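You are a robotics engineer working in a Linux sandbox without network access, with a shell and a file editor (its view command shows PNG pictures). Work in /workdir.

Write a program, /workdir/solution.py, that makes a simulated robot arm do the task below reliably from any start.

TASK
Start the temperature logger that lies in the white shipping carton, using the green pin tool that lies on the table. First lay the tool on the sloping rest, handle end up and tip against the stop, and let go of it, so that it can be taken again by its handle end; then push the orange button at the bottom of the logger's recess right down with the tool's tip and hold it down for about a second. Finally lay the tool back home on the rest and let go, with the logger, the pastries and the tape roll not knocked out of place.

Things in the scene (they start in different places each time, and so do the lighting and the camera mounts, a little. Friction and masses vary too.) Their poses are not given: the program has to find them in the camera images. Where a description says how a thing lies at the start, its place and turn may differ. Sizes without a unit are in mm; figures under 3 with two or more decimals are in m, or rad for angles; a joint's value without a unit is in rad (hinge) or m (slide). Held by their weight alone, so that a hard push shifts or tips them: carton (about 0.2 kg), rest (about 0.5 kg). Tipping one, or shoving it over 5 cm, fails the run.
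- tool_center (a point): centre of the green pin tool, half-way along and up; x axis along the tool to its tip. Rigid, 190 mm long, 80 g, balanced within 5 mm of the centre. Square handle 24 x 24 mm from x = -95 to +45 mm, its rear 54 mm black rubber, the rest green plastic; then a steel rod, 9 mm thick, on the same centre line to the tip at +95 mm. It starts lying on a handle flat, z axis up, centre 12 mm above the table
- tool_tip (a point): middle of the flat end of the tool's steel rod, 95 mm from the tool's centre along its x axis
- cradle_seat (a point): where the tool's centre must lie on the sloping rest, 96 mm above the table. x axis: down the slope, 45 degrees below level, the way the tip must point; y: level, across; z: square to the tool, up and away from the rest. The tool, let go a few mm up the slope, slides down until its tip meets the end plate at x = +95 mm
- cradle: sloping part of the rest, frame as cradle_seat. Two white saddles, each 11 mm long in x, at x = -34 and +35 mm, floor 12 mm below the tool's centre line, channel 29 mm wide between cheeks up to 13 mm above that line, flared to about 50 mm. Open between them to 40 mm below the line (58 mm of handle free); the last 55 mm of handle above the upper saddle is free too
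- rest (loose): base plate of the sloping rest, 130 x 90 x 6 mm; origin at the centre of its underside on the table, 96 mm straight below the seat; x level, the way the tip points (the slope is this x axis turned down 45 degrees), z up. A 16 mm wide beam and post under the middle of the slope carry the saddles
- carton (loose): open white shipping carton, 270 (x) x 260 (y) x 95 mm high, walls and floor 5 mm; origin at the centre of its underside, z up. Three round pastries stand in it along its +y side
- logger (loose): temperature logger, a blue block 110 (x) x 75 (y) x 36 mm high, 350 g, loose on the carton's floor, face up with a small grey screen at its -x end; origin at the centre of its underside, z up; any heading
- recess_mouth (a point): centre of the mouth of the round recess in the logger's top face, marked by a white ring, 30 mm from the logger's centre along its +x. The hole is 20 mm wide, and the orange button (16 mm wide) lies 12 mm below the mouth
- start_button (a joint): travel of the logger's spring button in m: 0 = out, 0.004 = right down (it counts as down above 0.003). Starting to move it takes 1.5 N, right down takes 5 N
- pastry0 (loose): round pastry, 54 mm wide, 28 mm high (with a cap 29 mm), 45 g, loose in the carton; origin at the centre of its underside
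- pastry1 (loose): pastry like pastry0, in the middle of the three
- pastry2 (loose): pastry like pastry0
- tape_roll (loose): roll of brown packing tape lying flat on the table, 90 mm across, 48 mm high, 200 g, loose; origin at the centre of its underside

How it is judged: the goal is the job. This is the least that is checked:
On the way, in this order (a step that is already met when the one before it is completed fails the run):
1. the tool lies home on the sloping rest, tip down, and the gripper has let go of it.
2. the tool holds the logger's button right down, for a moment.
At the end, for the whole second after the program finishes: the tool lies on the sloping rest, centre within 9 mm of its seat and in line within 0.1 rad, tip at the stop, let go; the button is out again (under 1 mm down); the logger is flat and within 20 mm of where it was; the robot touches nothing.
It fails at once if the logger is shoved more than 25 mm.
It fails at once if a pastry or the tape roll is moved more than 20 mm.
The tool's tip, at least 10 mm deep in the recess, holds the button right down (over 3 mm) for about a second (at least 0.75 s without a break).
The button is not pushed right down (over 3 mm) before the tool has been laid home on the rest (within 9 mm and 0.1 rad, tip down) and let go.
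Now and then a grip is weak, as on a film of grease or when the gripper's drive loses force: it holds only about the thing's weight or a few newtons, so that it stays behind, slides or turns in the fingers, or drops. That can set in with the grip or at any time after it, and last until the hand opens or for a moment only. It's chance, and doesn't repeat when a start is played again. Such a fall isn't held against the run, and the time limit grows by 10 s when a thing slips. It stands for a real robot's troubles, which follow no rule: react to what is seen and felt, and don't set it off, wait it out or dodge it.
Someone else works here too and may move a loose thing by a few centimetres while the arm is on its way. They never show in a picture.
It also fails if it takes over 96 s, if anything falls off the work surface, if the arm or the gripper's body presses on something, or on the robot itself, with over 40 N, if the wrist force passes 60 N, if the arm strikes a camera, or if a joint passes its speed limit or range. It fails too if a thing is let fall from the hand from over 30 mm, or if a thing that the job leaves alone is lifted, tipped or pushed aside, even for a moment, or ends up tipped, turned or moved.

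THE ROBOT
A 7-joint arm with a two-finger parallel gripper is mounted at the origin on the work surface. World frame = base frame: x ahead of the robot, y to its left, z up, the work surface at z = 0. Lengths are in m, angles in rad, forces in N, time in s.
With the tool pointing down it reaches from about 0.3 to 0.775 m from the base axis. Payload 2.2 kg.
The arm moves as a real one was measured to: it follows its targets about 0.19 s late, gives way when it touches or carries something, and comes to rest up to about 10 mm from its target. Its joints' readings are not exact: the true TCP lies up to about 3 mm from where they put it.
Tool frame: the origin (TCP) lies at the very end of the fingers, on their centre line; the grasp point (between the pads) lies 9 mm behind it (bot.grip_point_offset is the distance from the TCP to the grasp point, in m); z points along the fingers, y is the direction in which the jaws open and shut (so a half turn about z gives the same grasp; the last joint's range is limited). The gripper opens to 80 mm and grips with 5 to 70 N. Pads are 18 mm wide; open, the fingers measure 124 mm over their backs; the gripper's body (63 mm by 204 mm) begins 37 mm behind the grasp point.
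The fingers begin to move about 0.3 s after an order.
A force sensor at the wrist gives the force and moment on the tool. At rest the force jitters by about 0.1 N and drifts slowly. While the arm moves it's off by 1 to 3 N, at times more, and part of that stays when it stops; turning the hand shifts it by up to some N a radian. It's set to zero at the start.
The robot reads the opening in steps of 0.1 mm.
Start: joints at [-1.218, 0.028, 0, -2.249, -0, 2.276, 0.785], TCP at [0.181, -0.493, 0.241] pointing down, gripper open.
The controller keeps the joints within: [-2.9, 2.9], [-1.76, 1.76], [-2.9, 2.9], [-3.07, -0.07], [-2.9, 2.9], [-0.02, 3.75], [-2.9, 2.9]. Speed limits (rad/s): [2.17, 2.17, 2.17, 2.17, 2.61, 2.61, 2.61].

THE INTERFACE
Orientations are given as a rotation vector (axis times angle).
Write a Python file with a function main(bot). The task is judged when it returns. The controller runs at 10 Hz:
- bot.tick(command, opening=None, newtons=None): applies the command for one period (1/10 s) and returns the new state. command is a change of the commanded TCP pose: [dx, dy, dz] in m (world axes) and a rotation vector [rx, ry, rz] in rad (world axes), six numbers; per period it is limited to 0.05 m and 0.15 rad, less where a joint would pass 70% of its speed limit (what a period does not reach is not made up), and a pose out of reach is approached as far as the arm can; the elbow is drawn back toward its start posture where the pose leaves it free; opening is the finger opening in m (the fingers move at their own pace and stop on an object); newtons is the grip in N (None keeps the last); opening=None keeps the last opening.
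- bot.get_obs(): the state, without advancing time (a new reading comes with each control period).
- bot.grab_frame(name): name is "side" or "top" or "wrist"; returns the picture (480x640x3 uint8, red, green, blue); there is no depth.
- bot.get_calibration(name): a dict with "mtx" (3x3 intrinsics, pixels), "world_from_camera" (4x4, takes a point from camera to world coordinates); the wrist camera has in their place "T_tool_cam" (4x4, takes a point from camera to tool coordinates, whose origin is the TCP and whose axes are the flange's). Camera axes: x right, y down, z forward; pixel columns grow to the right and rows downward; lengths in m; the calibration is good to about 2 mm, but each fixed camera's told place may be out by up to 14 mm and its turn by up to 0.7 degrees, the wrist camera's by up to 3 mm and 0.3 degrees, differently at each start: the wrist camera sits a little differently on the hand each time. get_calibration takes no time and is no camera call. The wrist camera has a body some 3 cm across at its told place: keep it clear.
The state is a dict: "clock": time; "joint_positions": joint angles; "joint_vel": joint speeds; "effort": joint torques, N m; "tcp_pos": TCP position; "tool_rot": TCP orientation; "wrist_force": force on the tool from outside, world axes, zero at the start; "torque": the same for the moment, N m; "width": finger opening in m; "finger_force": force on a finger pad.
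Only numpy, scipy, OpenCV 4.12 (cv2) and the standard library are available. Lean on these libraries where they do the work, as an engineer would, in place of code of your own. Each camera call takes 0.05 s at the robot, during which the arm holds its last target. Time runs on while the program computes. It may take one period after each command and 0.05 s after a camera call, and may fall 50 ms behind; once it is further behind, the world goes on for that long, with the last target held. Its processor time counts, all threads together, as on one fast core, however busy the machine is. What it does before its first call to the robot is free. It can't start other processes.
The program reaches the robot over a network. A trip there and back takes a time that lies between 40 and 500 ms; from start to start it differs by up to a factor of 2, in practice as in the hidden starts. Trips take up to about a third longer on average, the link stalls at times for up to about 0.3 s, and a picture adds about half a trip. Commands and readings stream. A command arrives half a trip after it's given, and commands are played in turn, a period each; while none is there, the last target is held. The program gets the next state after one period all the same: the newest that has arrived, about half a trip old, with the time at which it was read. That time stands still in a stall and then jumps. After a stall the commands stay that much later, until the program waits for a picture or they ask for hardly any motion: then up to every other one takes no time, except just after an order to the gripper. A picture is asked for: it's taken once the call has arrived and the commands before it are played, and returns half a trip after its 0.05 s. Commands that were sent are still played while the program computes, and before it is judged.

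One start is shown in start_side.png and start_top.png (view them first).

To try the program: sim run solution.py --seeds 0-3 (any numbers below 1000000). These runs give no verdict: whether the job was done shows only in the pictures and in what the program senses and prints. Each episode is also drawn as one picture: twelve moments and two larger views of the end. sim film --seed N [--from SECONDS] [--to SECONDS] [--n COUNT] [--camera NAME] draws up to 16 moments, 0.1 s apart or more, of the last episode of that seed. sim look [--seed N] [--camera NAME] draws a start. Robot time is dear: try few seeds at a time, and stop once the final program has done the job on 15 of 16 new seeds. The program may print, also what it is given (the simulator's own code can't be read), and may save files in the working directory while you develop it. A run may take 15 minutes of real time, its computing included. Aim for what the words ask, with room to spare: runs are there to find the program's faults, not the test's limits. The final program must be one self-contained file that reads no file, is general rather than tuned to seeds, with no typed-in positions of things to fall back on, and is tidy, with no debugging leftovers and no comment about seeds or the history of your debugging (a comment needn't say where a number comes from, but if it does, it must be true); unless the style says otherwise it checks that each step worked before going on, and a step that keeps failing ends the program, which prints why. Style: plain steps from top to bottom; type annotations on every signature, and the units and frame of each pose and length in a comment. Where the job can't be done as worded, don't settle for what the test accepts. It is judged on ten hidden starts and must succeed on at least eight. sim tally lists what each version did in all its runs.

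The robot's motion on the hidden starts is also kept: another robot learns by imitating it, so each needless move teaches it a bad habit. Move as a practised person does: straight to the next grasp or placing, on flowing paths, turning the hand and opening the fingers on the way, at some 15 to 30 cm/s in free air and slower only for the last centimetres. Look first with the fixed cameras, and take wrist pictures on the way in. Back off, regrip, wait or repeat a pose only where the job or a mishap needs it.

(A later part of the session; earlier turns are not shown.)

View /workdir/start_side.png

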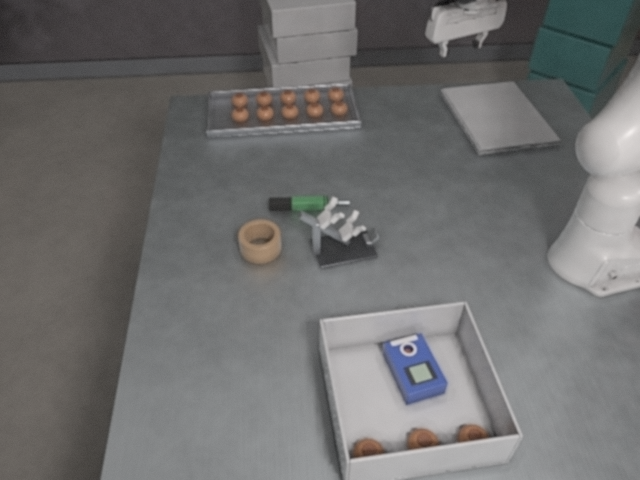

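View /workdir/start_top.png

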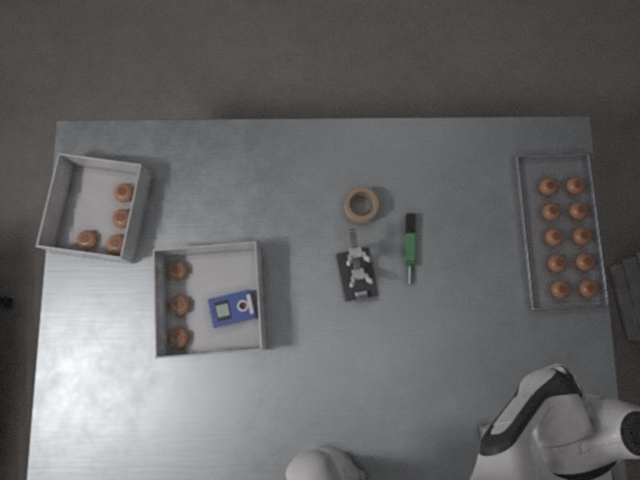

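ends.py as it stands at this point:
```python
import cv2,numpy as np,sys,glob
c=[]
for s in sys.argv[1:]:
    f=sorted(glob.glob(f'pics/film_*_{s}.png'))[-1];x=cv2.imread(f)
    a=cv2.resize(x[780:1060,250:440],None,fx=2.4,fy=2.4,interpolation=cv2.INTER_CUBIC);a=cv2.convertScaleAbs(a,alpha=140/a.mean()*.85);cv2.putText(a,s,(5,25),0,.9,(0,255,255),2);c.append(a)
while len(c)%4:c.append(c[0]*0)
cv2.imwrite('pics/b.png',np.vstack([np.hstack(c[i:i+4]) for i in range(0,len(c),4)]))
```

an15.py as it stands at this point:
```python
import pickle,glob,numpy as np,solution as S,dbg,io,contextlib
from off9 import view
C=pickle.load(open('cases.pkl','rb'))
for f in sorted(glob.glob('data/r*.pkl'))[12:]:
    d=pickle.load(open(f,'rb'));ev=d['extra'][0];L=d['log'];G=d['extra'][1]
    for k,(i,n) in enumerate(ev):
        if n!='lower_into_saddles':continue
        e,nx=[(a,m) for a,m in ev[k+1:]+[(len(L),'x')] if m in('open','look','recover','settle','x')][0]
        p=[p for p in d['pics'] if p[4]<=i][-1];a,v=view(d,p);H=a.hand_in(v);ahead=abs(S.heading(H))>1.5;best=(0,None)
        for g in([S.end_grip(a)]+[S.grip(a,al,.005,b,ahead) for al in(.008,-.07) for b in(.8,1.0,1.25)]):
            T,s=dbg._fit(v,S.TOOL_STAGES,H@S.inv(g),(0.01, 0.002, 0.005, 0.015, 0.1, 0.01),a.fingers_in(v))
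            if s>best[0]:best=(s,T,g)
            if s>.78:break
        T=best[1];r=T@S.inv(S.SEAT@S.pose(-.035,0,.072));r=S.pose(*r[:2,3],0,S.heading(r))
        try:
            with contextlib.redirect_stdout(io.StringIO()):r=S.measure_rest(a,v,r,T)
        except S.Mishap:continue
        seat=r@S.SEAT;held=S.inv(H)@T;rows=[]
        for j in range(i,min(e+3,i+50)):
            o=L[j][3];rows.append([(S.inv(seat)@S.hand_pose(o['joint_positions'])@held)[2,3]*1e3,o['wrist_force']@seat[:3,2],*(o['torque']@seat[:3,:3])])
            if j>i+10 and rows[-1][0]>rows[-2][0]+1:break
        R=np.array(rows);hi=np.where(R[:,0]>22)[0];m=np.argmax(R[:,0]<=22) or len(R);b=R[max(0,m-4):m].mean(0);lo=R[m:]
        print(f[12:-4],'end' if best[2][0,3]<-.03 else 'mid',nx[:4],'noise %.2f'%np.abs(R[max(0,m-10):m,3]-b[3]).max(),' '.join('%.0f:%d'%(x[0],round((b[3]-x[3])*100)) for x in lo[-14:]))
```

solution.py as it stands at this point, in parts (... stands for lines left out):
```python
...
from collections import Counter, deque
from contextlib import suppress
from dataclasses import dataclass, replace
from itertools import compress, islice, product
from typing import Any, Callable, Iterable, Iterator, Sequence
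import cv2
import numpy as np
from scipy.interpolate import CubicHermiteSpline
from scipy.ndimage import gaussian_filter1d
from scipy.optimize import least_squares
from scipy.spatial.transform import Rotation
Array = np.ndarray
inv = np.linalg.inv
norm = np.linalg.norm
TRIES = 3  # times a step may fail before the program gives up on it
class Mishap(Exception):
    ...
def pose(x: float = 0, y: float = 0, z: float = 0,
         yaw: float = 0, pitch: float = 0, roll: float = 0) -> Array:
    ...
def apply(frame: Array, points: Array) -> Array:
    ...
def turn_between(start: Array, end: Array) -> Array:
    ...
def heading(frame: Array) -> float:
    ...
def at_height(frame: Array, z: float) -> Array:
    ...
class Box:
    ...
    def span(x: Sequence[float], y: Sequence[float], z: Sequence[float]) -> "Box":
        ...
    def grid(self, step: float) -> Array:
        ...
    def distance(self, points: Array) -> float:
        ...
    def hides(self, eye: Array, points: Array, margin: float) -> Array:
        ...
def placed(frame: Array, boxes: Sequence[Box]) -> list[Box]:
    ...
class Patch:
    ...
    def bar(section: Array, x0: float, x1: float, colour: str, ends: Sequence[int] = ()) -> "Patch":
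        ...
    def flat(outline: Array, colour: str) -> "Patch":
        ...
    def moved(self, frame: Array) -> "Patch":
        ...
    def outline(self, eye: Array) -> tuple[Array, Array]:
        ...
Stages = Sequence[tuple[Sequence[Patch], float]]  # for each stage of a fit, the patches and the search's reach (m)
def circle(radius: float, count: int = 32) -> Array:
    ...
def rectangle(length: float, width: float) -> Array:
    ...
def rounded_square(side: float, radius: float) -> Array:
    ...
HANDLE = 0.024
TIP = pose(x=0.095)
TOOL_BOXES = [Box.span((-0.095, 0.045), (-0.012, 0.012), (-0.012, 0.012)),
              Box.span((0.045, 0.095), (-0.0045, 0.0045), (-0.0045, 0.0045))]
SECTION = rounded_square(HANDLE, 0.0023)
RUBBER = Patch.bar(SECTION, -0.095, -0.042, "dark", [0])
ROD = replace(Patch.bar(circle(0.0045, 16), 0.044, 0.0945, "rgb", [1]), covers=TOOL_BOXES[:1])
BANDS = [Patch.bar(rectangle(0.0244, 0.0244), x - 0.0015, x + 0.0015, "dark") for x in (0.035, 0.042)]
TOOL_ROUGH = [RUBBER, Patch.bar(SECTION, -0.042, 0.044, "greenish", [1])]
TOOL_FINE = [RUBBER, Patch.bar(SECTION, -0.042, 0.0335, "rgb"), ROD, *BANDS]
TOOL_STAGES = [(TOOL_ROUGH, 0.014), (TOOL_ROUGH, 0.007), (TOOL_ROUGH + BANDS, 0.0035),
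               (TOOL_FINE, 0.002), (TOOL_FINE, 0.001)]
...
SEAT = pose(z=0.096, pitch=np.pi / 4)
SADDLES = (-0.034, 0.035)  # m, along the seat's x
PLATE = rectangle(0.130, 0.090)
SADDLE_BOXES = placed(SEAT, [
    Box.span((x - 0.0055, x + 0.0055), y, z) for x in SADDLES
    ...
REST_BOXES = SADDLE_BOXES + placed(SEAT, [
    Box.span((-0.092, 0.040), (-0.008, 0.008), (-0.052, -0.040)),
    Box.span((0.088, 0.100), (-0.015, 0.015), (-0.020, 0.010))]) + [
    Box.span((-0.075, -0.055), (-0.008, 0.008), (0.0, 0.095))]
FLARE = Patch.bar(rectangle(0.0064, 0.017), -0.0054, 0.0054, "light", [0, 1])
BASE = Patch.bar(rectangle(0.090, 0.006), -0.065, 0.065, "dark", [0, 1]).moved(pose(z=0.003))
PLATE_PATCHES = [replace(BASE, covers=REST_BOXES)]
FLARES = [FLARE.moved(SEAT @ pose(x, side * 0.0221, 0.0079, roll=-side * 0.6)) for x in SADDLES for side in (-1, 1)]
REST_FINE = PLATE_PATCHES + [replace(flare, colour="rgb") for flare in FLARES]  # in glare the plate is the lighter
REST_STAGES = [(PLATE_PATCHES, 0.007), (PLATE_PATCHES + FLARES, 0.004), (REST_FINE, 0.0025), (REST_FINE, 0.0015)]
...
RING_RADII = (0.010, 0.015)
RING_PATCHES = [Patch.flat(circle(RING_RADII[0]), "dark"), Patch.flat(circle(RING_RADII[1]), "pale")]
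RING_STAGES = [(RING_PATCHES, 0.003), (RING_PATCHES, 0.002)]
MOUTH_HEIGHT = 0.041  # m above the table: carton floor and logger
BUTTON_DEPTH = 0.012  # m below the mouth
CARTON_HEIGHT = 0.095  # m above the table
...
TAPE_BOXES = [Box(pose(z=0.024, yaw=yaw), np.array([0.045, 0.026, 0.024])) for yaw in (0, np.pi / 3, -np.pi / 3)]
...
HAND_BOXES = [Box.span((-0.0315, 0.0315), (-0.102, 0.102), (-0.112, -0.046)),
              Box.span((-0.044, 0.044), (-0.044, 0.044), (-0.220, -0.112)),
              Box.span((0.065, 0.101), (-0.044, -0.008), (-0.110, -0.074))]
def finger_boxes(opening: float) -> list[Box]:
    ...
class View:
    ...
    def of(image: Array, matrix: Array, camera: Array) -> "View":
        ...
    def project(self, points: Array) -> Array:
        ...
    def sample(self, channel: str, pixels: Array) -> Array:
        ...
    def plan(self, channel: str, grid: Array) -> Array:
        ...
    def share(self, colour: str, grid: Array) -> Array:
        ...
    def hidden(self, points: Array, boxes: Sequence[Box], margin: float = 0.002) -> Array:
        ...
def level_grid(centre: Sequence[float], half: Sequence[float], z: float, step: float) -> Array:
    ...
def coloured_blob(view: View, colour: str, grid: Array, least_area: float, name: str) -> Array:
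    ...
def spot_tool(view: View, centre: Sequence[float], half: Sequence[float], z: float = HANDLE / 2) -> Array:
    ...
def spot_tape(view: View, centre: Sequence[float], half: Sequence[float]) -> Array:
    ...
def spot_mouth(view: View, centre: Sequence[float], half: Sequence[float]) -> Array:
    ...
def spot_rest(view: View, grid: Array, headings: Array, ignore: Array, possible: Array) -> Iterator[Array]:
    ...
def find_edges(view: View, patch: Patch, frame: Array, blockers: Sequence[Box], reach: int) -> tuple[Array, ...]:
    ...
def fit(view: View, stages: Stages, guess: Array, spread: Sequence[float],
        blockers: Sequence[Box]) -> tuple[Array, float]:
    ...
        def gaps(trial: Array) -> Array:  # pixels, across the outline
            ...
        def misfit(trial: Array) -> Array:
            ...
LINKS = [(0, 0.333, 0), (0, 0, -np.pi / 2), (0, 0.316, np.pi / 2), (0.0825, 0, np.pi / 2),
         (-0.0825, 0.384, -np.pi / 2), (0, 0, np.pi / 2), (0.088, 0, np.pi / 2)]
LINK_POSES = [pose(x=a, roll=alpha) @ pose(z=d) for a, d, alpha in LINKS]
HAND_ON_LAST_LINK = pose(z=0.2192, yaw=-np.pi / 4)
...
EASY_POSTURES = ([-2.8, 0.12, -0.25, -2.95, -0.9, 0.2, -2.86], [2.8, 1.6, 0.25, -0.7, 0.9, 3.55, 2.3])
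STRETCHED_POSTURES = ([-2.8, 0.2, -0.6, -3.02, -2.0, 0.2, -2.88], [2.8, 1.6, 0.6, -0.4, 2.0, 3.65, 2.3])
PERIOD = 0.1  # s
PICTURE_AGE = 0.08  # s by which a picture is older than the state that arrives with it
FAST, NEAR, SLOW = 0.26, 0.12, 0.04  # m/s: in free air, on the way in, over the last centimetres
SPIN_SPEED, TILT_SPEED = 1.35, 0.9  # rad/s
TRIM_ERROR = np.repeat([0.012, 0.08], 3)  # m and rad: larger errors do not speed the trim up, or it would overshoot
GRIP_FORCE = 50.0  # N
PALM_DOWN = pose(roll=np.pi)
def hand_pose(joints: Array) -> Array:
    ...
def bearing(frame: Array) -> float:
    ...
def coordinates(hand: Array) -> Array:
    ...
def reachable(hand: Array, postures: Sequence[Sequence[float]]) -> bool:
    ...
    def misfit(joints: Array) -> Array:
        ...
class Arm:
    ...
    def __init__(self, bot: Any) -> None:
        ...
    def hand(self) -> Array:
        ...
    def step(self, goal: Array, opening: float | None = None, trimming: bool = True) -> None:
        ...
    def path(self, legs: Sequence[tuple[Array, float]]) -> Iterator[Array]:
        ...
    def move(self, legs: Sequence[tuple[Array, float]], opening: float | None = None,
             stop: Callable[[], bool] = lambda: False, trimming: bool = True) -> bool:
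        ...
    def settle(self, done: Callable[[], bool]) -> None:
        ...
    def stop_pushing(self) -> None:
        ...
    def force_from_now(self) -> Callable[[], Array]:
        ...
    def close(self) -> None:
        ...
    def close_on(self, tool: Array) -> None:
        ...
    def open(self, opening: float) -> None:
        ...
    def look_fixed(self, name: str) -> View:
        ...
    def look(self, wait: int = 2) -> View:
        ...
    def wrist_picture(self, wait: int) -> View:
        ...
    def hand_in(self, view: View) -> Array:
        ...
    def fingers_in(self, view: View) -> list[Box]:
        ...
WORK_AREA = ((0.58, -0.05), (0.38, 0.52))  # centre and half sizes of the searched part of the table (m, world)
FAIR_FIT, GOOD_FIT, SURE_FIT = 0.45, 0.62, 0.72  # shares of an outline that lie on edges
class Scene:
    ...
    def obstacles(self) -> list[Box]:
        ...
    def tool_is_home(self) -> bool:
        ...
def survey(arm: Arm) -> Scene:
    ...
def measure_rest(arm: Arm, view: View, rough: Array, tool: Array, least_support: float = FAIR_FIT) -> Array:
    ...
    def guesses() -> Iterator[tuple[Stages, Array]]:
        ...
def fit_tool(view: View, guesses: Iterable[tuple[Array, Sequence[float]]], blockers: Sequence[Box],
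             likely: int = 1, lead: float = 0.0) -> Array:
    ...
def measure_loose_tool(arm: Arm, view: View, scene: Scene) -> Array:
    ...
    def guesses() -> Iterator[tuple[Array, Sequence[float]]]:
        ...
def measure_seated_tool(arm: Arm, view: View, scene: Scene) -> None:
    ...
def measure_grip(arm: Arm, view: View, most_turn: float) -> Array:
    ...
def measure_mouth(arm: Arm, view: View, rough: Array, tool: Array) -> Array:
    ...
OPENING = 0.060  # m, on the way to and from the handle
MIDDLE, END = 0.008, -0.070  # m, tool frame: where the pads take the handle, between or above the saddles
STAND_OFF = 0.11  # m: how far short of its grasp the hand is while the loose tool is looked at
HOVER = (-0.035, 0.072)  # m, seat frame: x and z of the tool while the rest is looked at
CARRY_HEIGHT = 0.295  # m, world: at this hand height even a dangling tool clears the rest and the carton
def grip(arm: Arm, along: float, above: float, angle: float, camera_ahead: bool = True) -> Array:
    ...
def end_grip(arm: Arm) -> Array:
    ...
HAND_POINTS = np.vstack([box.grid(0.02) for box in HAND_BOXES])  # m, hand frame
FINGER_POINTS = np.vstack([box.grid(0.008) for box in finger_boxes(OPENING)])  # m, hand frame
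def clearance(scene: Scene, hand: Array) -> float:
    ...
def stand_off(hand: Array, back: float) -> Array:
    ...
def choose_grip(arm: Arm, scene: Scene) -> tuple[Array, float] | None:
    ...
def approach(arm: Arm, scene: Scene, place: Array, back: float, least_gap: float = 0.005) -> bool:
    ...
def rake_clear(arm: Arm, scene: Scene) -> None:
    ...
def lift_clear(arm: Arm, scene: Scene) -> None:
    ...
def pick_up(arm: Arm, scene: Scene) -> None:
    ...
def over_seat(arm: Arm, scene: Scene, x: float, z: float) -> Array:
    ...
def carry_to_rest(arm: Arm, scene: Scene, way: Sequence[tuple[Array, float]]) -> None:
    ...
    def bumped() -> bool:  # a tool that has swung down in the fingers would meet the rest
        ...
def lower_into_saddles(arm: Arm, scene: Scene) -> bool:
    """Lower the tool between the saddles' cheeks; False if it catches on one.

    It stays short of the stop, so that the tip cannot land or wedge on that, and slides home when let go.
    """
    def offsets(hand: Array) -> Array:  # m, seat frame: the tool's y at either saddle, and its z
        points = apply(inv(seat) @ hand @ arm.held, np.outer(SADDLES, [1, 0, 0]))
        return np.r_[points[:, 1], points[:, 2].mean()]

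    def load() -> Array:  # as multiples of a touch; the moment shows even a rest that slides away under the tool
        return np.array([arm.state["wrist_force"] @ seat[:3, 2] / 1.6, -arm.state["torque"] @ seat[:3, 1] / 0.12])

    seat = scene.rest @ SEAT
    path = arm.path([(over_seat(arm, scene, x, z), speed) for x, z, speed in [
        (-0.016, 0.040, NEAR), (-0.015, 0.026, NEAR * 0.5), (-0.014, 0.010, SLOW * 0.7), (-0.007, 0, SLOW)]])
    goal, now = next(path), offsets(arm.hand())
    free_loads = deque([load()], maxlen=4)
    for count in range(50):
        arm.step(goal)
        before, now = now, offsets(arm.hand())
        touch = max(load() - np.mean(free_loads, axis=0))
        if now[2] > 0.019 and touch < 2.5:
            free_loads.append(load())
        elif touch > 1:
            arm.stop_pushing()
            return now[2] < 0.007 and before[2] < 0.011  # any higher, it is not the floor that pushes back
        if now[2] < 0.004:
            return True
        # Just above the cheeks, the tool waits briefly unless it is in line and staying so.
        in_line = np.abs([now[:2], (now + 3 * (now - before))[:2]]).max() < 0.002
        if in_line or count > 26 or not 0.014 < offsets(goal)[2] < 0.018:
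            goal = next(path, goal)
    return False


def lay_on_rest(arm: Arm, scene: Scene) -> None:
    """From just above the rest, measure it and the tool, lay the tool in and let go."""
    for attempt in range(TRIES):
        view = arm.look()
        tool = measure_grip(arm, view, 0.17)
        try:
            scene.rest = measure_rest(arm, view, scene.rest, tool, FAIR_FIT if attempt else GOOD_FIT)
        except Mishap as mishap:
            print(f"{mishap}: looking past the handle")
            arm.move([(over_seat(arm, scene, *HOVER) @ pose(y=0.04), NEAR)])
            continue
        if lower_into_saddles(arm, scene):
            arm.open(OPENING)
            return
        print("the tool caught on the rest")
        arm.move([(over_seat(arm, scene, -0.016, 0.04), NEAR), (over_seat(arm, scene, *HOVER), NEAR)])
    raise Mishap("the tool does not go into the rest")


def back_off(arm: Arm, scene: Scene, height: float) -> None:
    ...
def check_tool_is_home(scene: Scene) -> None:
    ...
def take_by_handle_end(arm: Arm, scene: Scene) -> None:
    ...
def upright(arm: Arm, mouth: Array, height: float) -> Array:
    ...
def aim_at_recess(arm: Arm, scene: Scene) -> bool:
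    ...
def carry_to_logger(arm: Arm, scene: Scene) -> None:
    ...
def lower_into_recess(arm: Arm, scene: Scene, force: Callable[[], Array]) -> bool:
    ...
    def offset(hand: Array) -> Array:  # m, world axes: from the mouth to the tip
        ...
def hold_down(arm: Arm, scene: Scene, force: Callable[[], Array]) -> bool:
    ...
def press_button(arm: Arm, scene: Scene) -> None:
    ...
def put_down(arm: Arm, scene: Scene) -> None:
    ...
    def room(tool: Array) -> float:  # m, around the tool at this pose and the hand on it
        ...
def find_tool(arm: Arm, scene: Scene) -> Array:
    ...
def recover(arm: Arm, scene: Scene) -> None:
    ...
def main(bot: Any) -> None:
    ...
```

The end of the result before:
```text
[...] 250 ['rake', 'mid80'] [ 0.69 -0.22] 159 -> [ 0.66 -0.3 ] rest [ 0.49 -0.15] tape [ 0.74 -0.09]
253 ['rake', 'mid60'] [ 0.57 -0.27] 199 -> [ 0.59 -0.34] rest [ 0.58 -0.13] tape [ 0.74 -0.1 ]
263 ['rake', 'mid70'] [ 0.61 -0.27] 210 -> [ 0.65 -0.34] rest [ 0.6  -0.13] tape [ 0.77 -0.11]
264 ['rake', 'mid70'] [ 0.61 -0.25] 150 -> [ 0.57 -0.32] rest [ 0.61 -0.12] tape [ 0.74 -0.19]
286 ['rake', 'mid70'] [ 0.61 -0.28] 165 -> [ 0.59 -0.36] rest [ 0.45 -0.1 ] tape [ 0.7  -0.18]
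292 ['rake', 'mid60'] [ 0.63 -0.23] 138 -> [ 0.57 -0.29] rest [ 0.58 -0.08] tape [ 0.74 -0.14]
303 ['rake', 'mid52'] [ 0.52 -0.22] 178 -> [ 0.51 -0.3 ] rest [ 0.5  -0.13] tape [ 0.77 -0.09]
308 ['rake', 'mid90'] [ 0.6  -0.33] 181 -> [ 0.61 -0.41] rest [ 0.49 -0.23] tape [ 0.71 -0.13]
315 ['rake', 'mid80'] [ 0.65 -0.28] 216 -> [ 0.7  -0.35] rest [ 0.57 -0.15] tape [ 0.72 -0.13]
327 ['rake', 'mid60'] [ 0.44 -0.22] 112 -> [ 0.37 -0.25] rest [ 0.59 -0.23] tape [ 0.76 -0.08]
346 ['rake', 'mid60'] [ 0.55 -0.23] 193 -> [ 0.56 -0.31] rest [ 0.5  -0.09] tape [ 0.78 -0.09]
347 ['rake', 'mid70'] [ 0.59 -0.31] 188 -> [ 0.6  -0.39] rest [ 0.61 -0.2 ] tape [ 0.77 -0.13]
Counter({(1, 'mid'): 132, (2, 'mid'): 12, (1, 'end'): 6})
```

```bash
cd /workdir && sim run solution.py --seeds 436,457 | grep -v drawn; sim tally | tail -1
```

```text
seed 436: ran (37.36 s, 1.31 s of it while the program computed)
  peaks (forces smoothed over 0.04 s; joint_speed as a share of its limit): {'wrist_N': 8.7, 'joint_speed': 0.62}
  printed:
    done at 35.7 s: the logger is started and the tool lies home on the rest
seed 457: ran (75.38 s, 4.28 s of it while the program computed)
  peaks (forces smoothed over 0.04 s; joint_speed as a share of its limit): {'wrist_N': 8.42, 'joint_speed': 0.7}
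  printed:
    seen from close by, the tool needs another approach
    there is no room for a proper grip: moving the tool clear
    mishap at 48.5 s: the tool does not lie home on the rest
    mishap at 58.6 s: the tool slipped out of the fingers
    done at 73.6 s: the logger is started and the tool lies home on the rest
2 run
version 32, solution.py as it stands: 2 runs, on seeds 436,457; peak wrist force 9 N, highest fall 1 mm, largest shift of a thing to be left alone 0 mm
```

```bash
cd /workdir && sim film --seed 457 --from 43 --to 60 --n 16 --camera wrist; cp $(ls -t pics/film_*_457.png | head -1) pics/a.png
```

View /workdir/pics/part_17_457.png

View /workdir/pics/a.png

```text
picture: /workdir/pics/part_17_457.png
```

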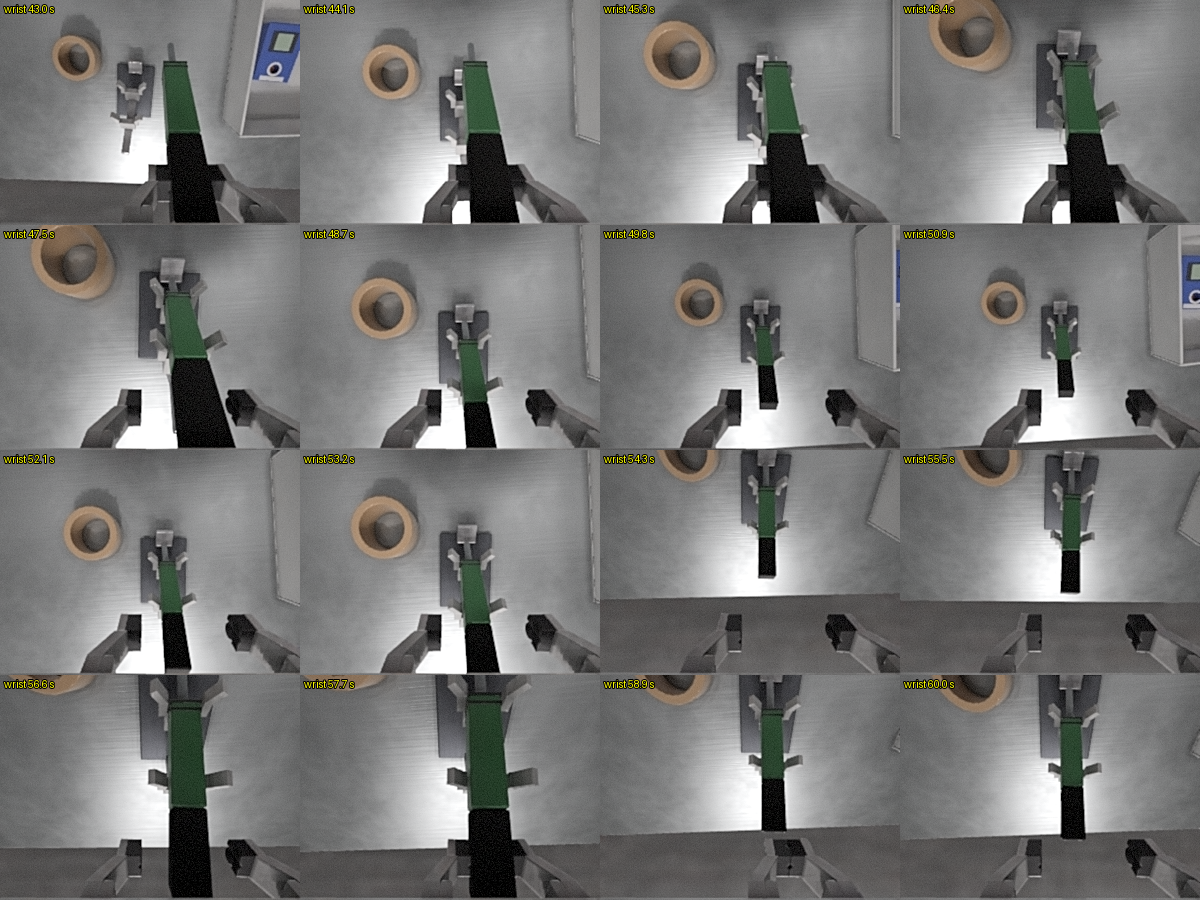

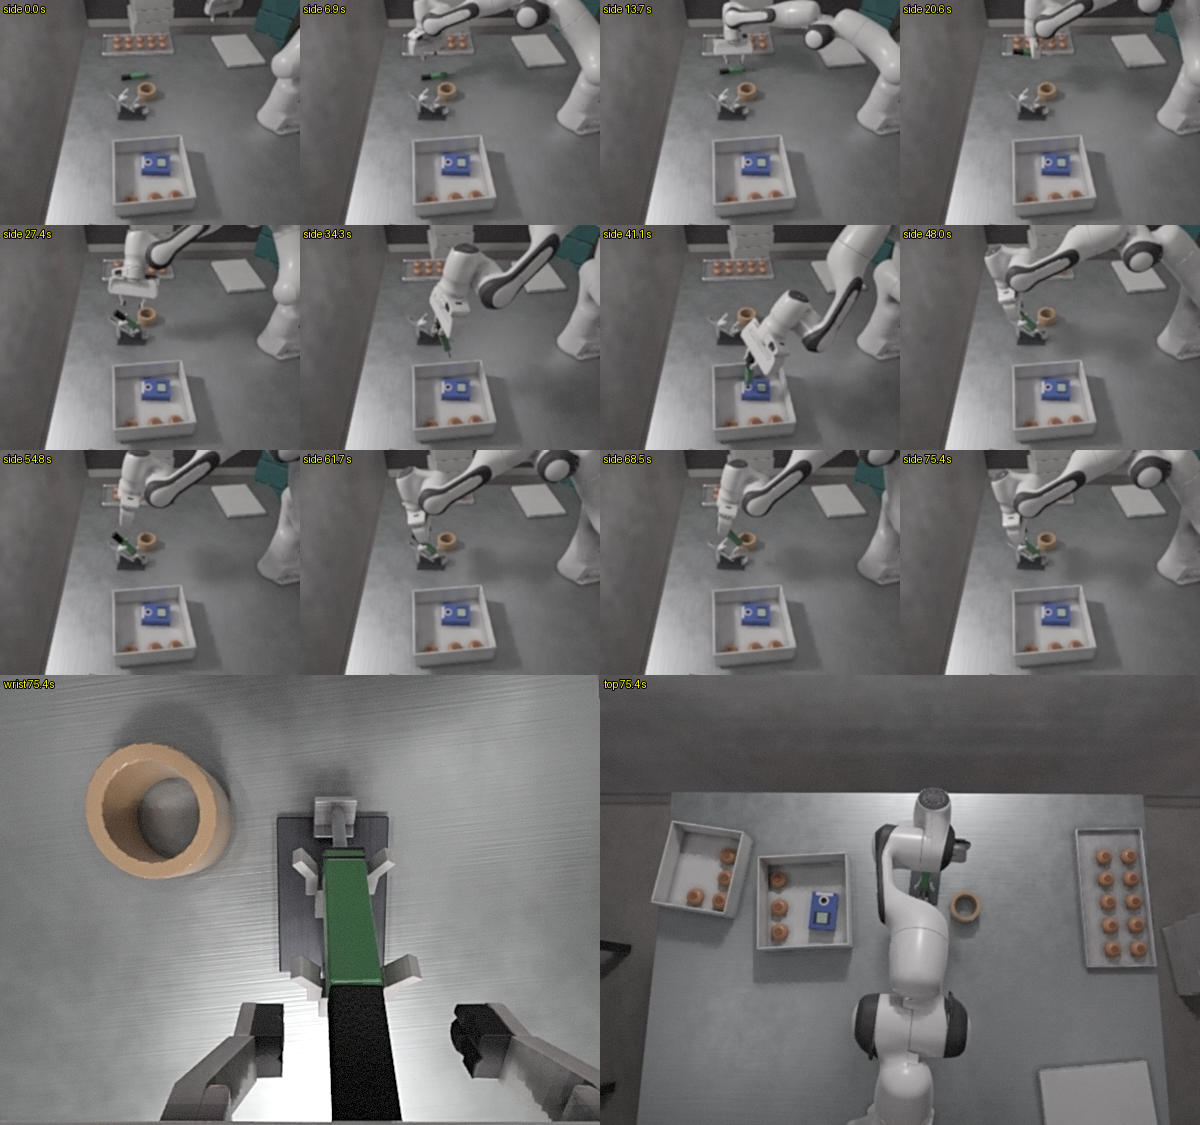

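```bash
cd /workdir && python - <<'E'
s=open('an15.py').read()
s=s.replace("[12:]:","[-17:]:").replace("range(i,min(e+3,i+50))","range(i,min(e+5,i+50,len(L)))").replace("o['wrist_force']@seat[:3,2],","(S.inv(seat)@S.hand_pose(o['joint_positions'])@held)[0,3]*1e3,")
s=s[:s.index("        print(f[12:-4]")]+"        print(f[12:-4],'end' if best[2][0,3]<-.03 else 'mid',nx[:4],'r %.2f'%r[0,3],'x at z=10: %.1f'%R[np.argmax(R[:,0]<10.5),1],' last x,z: %.1f %.1f'%(R[-1,1],R[-1,0]))\n"
open('an17.py','w').write(s)
E
python an17.py | sort -k2,2
```

```text
2479.5 end open r 0.55 x at z=10: -15.0  last x,z: -6.5 1.0
2843.5 end open r 0.49 x at z=10: -11.8  last x,z: -9.6 4.1
2854.6 end open r 0.51 x at z=10: -10.1  last x,z: -7.9 2.5
3139.8 end open r 0.41 x at z=10: -10.6  last x,z: -9.2 0.7
3141.5 end look r 0.46 x at z=10: -9.3  last x,z: -16.8 11.9
3141.5 end open r 0.47 x at z=10: -10.9  last x,z: -7.0 -0.8
3339.2 end x r 0.49 x at z=10: -34.1  last x,z: -14.8 23.0
3687.6 end open r 0.46 x at z=10: -9.8  last x,z: -10.0 1.9
3688.5 end open r 0.41 x at z=10: -11.5  last x,z: -8.2 0.9
3691.4 end open r 0.44 x at z=10: -15.1  last x,z: -7.1 0.1
4137.1 end open r 0.47 x at z=10: -11.4  last x,z: -9.6 0.4
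4913.4 end look r 0.67 x at z=10: -18.5  last x,z: -12.6 1.0
4913.4 end open r 0.67 x at z=10: -17.2  last x,z: -8.3 1.5
5008.2 end open r 0.51 x at z=10: -14.5  last x,z: -9.0 1.5
5230.1 end look r 0.67 x at z=10: -16.8  last x,z: -17.5 12.0
5230.1 end open r 0.68 x at z=10: -15.9  last x,z: -6.5 1.9
5232.9 end open r 0.50 x at z=10: -14.9  last x,z: -7.2 0.7
5232.9 end open r 0.51 x at z=10: -19.5  last x,z: -10.9 -7.4
2336.6 mid sett r 0.54 x at z=10: -9.9  last x,z: 0.4 5.9
2479.5 mid open r 0.55 x at z=10: -11.0  last x,z: -7.8 0.5
2479.5 mid open r 0.55 x at z=10: -9.3  last x,z: -9.1 2.8
2479.5 mid sett r 0.54 x at z=10: -8.9  last x,z: 0.2 5.9
2843.5 mid open r 0.49 x at z=10: -10.3  last x,z: -5.9 -0.7
2854.6 mid open r 0.50 x at z=10: -10.8  last x,z: -7.6 0.7
3139.8 mid open r 0.41 x at z=10: -10.9  last x,z: -9.3 2.6
3141.5 mid open r 0.46 x at z=10: -12.2  last x,z: -8.5 2.2
3339.2 mid look r 0.46 x at z=10: -11.3  last x,z: -14.9 8.2
3339.2 mid look r 0.48 x at z=10: -15.9  last x,z: -25.7 -6.0
3339.2 mid open r 0.49 x at z=10: -12.6  last x,z: -8.0 1.1
3339.2 mid reco r 0.47 x at z=10: -16.2  last x,z: -22.1 10.7
3339.2 mid sett r 0.48 x at z=10: -11.1  last x,z: -9.1 4.0
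3687.6 mid open r 0.47 x at z=10: -10.8  last x,z: -8.1 1.5
3688.5 mid open r 0.41 x at z=10: -10.7  last x,z: -7.5 0.9
3691.4 mid look r 0.43 x at z=10: -50.1  last x,z: -8.8 15.0
3691.4 mid open r 0.44 x at z=10: -12.6  last x,z: -9.6 2.1
3731.2 mid open r 0.45 x at z=10: -15.0  last x,z: -6.7 -2.9
3731.2 mid open r 0.46 x at z=10: -11.6  last x,z: -7.9 0.9
4117.2 mid open r 0.49 x at z=10: -11.6  last x,z: -7.6 -0.4
4137.1 mid open r 0.47 x at z=10: -8.6  last x,z: -5.8 -1.2
4913.4 mid open r 0.67 x at z=10: -15.8  last x,z: -11.8 4.0
5008.2 mid look r 0.51 x at z=10: -33.8  last x,z: -18.3 22.0
5008.2 mid open r 0.51 x at z=10: -13.1  last x,z: -8.0 0.2
5230.1 mid open r 0.67 x at z=10: -16.2  last x,z: -11.5 3.6
```

```bash
cd /workdir && python - <<'E'
s=open('solution.py').read()
a="(-0.016, 0.040, NEAR), (-0.015, 0.026, NEAR * 0.5), (-0.014, 0.010, SLOW * 0.7), (-0.007, 0, SLOW)"
assert a in s
s=s.replace(a,"(-0.014, 0.040, NEAR), (-0.013, 0.026, NEAR * 0.5), (-0.012, 0.010, SLOW * 0.7), (-0.005, 0, SLOW)").replace("over_seat(arm, scene, -0.016, 0.04)","over_seat(arm, scene, -0.014, 0.04)")
open('solution.py','w').write(s)
import ast,re
t=ast.parse(s)
for n in ast.walk(t):
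    if isinstance(n,ast.FunctionDef) and (n.returns is None or any(a.annotation is None and a.arg!='self' for a in n.args.args)):print('ann',n.name)
names=[n.name for n in ast.walk(t) if isinstance(n,(ast.FunctionDef,ast.ClassDef))]+[n.id for n in ast.walk(t) if isinstance(n,ast.Name) and isinstance(n.ctx,ast.Store)]+[a.name for n in ast.walk(t) if isinstance(n,ast.ImportFrom) for a in n.names]
print([n for n in set(names) if len(re.findall(r'\b'+n+r'\b',s))<2])
E
awk 'length>120' solution.py; grep -n -i -E 'seed|debug|todo|open\(.[a-z/]*\.' solution.py; sim run solution.py --seeds 460-463 | grep -v drawn; sim tally | tail -1
```

```text
['__init__', 'main']
seed 460: ran (34.68 s, 0.83 s of it while the program computed)
  peaks (forces smoothed over 0.04 s; joint_speed as a share of its limit): {'wrist_N': 8.06, 'joint_speed': 0.56}; upsets: ['pin_tool was moved 31 mm at 2.4 s']
  printed:
    done at 33.2 s: the logger is started and the tool lies home on the rest
seed 461: ran (35.85 s, 0.97 s of it while the program computed)
  peaks (forces smoothed over 0.04 s; joint_speed as a share of its limit): {'wrist_N': 8.6, 'joint_speed': 0.57}
  printed:
    done at 34.4 s: the logger is started and the tool lies home on the rest
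seed 462: ran (34.96 s, 1.14 s of it while the program computed)
  peaks (forces smoothed over 0.04 s; joint_speed as a share of its limit): {'wrist_N': 8.29, 'joint_speed': 0.56}
  printed:
    the rest cannot be made out: looking past the handle
    done at 33.5 s: the logger is started and the tool lies home on the rest
seed 463: ran (34.72 s, 1.1 s of it while the program computed)
  peaks (forces smoothed over 0.04 s; joint_speed as a share of its limit): {'wrist_N': 8.99, 'joint_speed': 0.57}; upsets: ['pin_tool was moved 31 mm at 1.7 s']
  printed:
    done at 33.3 s: the logger is started and the tool lies home on the rest
4 run
version 33, solution.py as it stands: 4 runs, on seeds 460-463; peak wrist force 9 N, highest fall 2 mm, largest shift of a thing to be left alone 1 mm
```

```bash
cd /workdir && sim run solution.py --seeds 464-467 | grep -v drawn; sim tally | tail -1; python ends.py 460 461 462 463 464 465 466 467
```

View /workdir/pics/b.png

```text
seed 464: ran (36.38 s, 0.86 s of it while the program computed)
  peaks (forces smoothed over 0.04 s; joint_speed as a share of its limit): {'wrist_N': 8.93, 'joint_speed': 0.57}
  printed:
    done at 34.9 s: the logger is started and the tool lies home on the rest
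seed 465: ran (35.14 s, 0.84 s of it while the program computed)
  peaks (forces smoothed over 0.04 s; joint_speed as a share of its limit): {'wrist_N': 8.94, 'joint_speed': 0.6}
  printed:
    done at 33.7 s: the logger is started and the tool lies home on the rest
seed 466: ran (42.88 s, 1.43 s of it while the program computed)
  peaks (forces smoothed over 0.04 s; joint_speed as a share of its limit): {'wrist_N': 9.56, 'joint_speed': 0.62}
  printed:
    there is no room for a proper grip: moving the tool clear
    done at 41.4 s: the logger is started and the tool lies home on the rest
seed 467: ran (33.67 s, 1.36 s of it while the program computed)
  peaks (forces smoothed over 0.04 s; joint_speed as a share of its limit): {'wrist_N': 8.98, 'joint_speed': 0.59}
  printed:
    done at 32.0 s: the logger is started and the tool lies home on the rest
4 run
version 33, solution.py as it stands: 8 runs, on seeds 460-467; peak wrist force 10 N, highest fall 2 mm, largest shift of a thing to be left alone 1 mm
```

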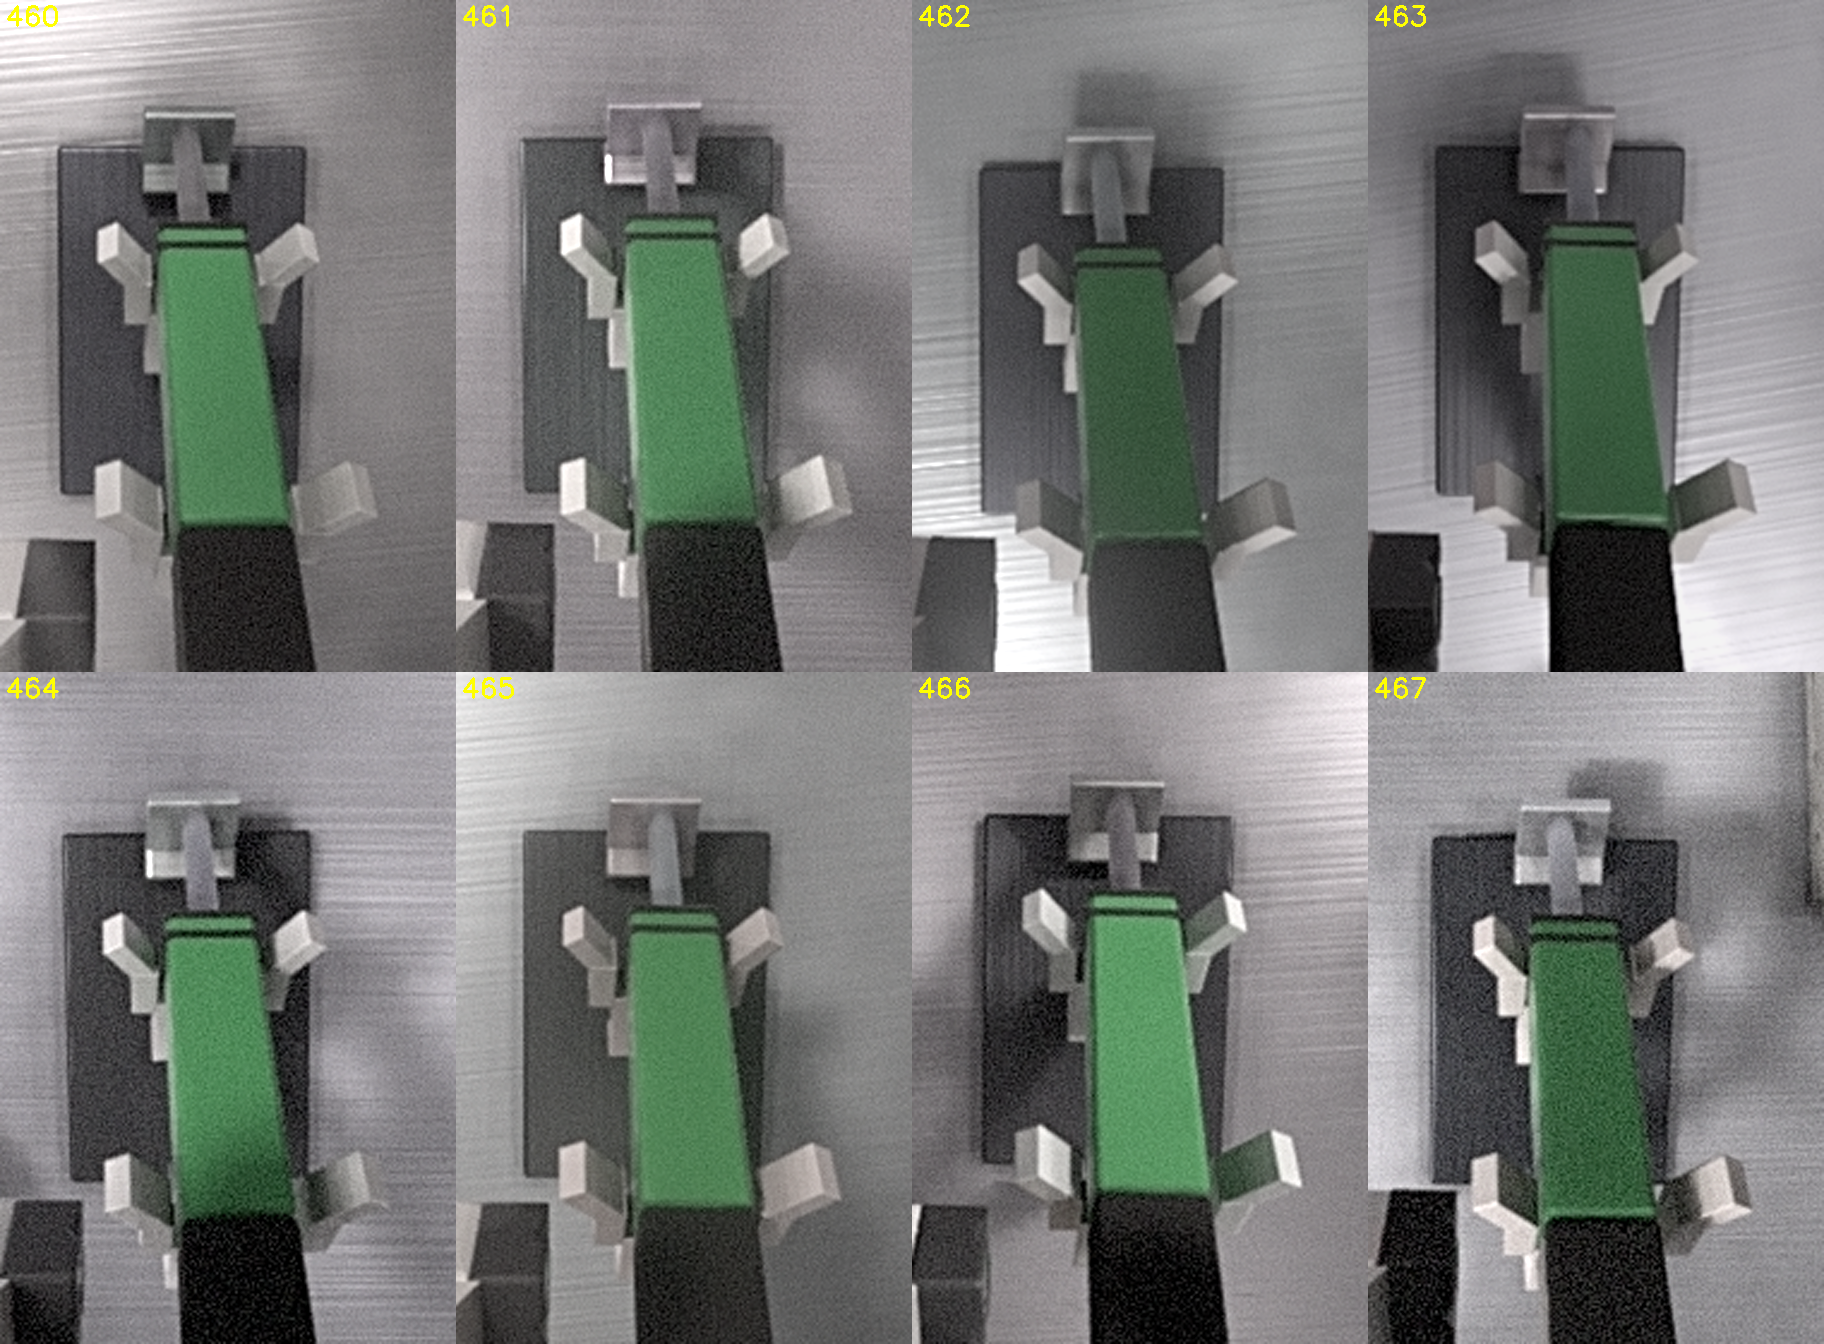

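```bash
cd /workdir && sim run solution.py --seeds 468-471 | grep -v drawn; sim tally | tail -1
```

```text
seed 468: ran (34.41 s, 0.87 s of it while the program computed)
  peaks (forces smoothed over 0.04 s; joint_speed as a share of its limit): {'wrist_N': 8.96, 'joint_speed': 0.57}
  printed:
    done at 33.0 s: the logger is started and the tool lies home on the rest
seed 469: ran (34.78 s, 1.23 s of it while the program computed)
  peaks (forces smoothed over 0.04 s; joint_speed as a share of its limit): {'wrist_N': 8.8, 'joint_speed': 0.52}
  printed:
    done at 33.1 s: the logger is started and the tool lies home on the rest
seed 470: ran (42.2 s, 2.08 s of it while the program computed)
  peaks (forces smoothed over 0.04 s; joint_speed as a share of its limit): {'wrist_N': 8.16, 'joint_speed': 0.62}
  printed:
    the tool caught on the rest
    done at 40.6 s: the logger is started and the tool lies home on the rest
seed 471: ran (37.89 s, 1.06 s of it while the program computed)
  peaks (forces smoothed over 0.04 s; joint_speed as a share of its limit): {'wrist_N': 8.61, 'joint_speed': 0.66}
  printed:
    done at 36.4 s: the logger is started and the tool lies home on the rest
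4 run
version 33, solution.py as it stands: 12 runs, on seeds 460-471; peak wrist force 10 N, highest fall 2 mm, largest shift of a thing to be left alone 1 mm
```

```bash
cd /workdir && sim run solution.py --seeds 472-475 | grep -v drawn; sim tally | tail -1; python ends.py 468 469 470 471 472 473 474 475
```

View /workdir/pics/b.png

```text
seed 472: ran (38.13 s, 1.32 s of it while the program computed)
  peaks (forces smoothed over 0.04 s; joint_speed as a share of its limit): {'wrist_N': 8.99, 'joint_speed': 0.69}; upsets: ['pin_tool was moved 34 mm at 2.5 s']
  printed:
    done at 36.7 s: the logger is started and the tool lies home on the rest
seed 473: ran (34.7 s, 0.88 s of it while the program computed)
  peaks (forces smoothed over 0.04 s; joint_speed as a share of its limit): {'wrist_N': 9.1, 'joint_speed': 0.57}
  printed:
    done at 33.3 s: the logger is started and the tool lies home on the rest
seed 474: ran (35.58 s, 1.27 s of it while the program computed)
  peaks (forces smoothed over 0.04 s; joint_speed as a share of its limit): {'wrist_N': 9.58, 'joint_speed': 0.56}; upsets: ['pin_tool was moved 20 mm at 2.1 s']
  printed:
    done at 33.9 s: the logger is started and the tool lies home on the rest
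seed 475: ran (35.32 s, 0.91 s of it while the program computed)
  peaks (forces smoothed over 0.04 s; joint_speed as a share of its limit): {'wrist_N': 8.48, 'joint_speed': 0.57}; upsets: ['pin_tool was moved 34 mm at 1.8 s']
  printed:
    done at 33.9 s: the logger is started and the tool lies home on the rest
4 run
version 33, solution.py as it stands: 16 runs, on seeds 460-475; peak wrist force 10 N, highest fall 2 mm, largest shift of a thing to be left alone 1 mm
```

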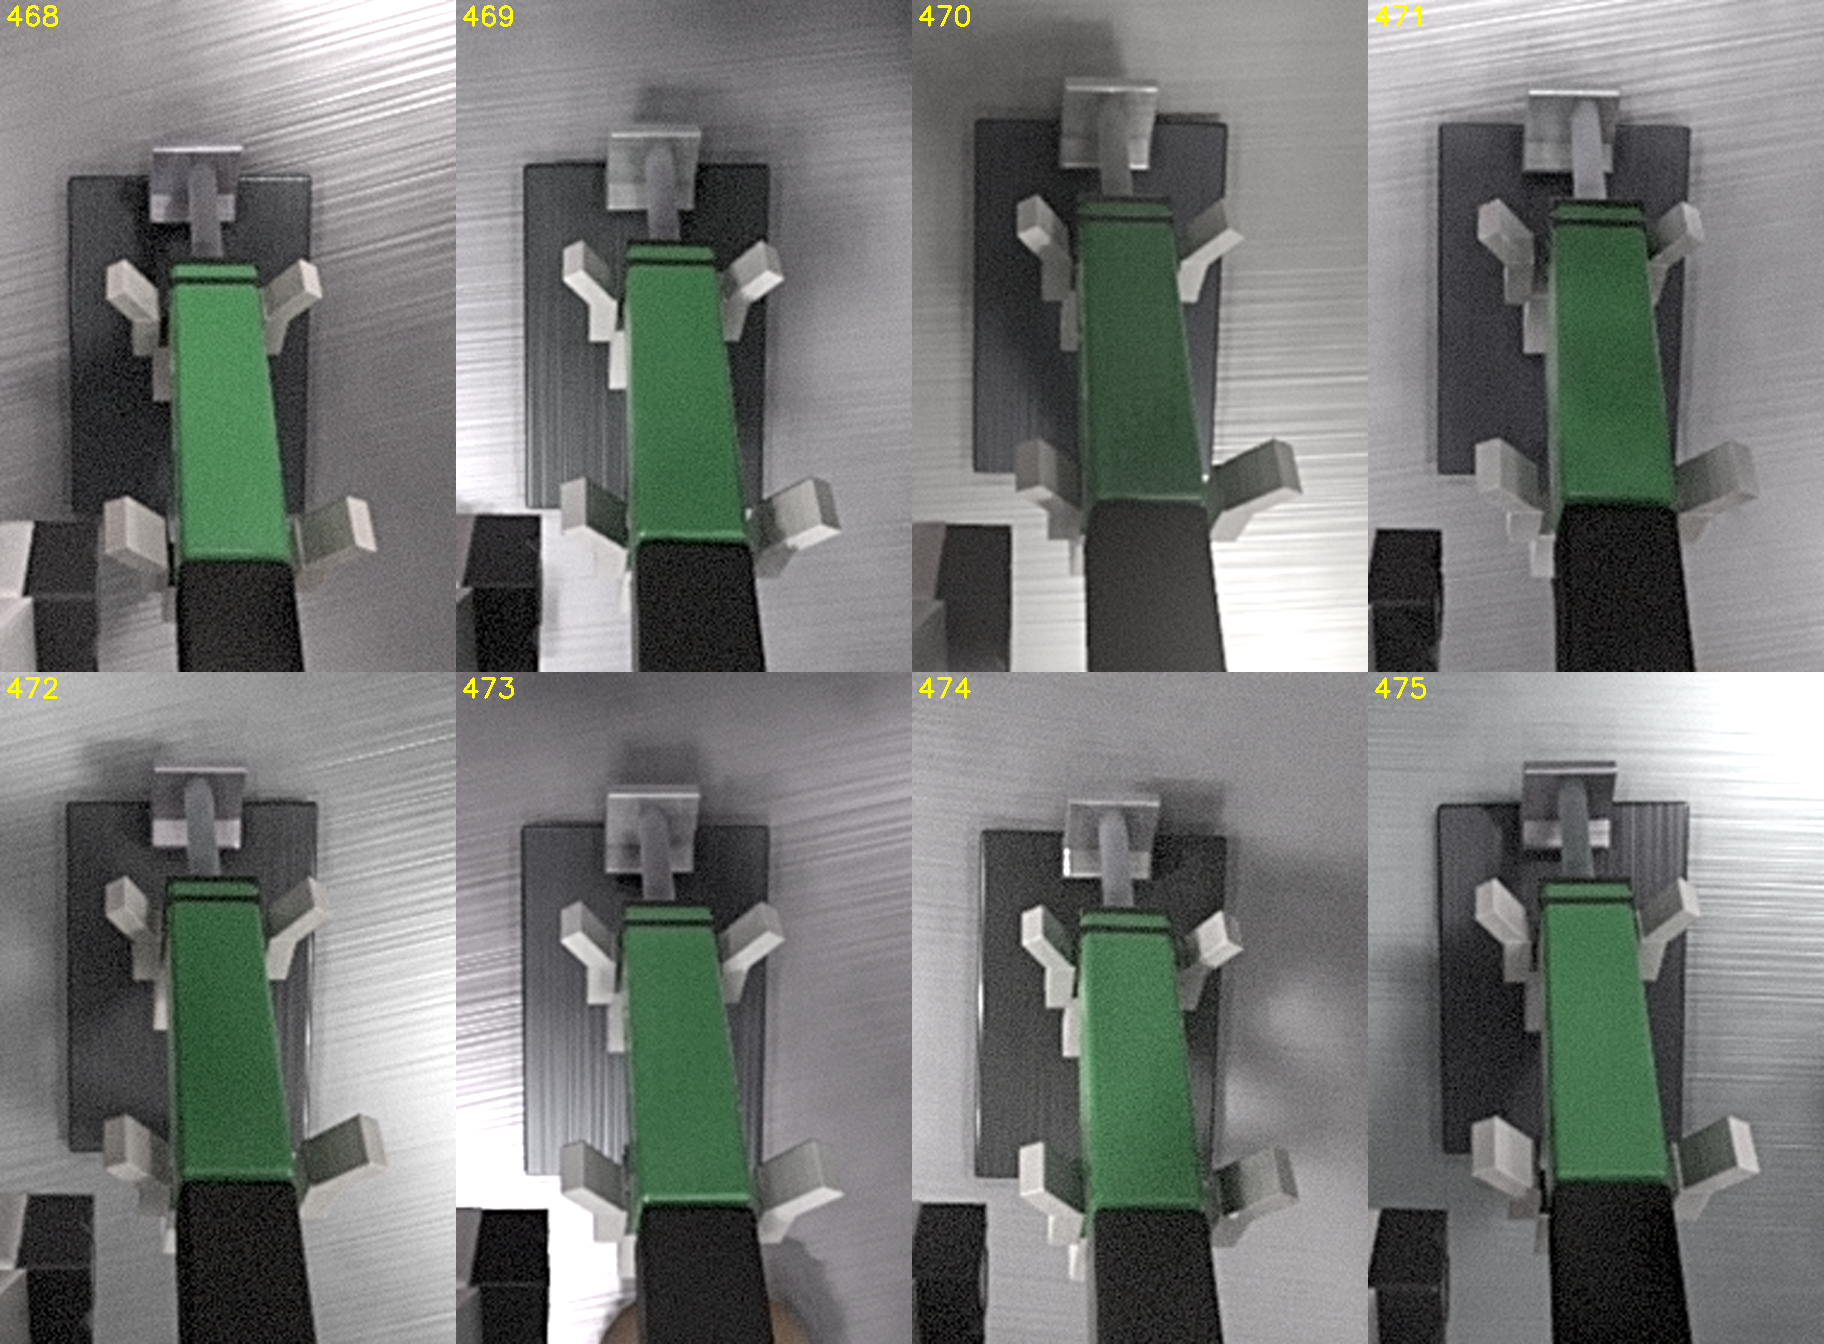

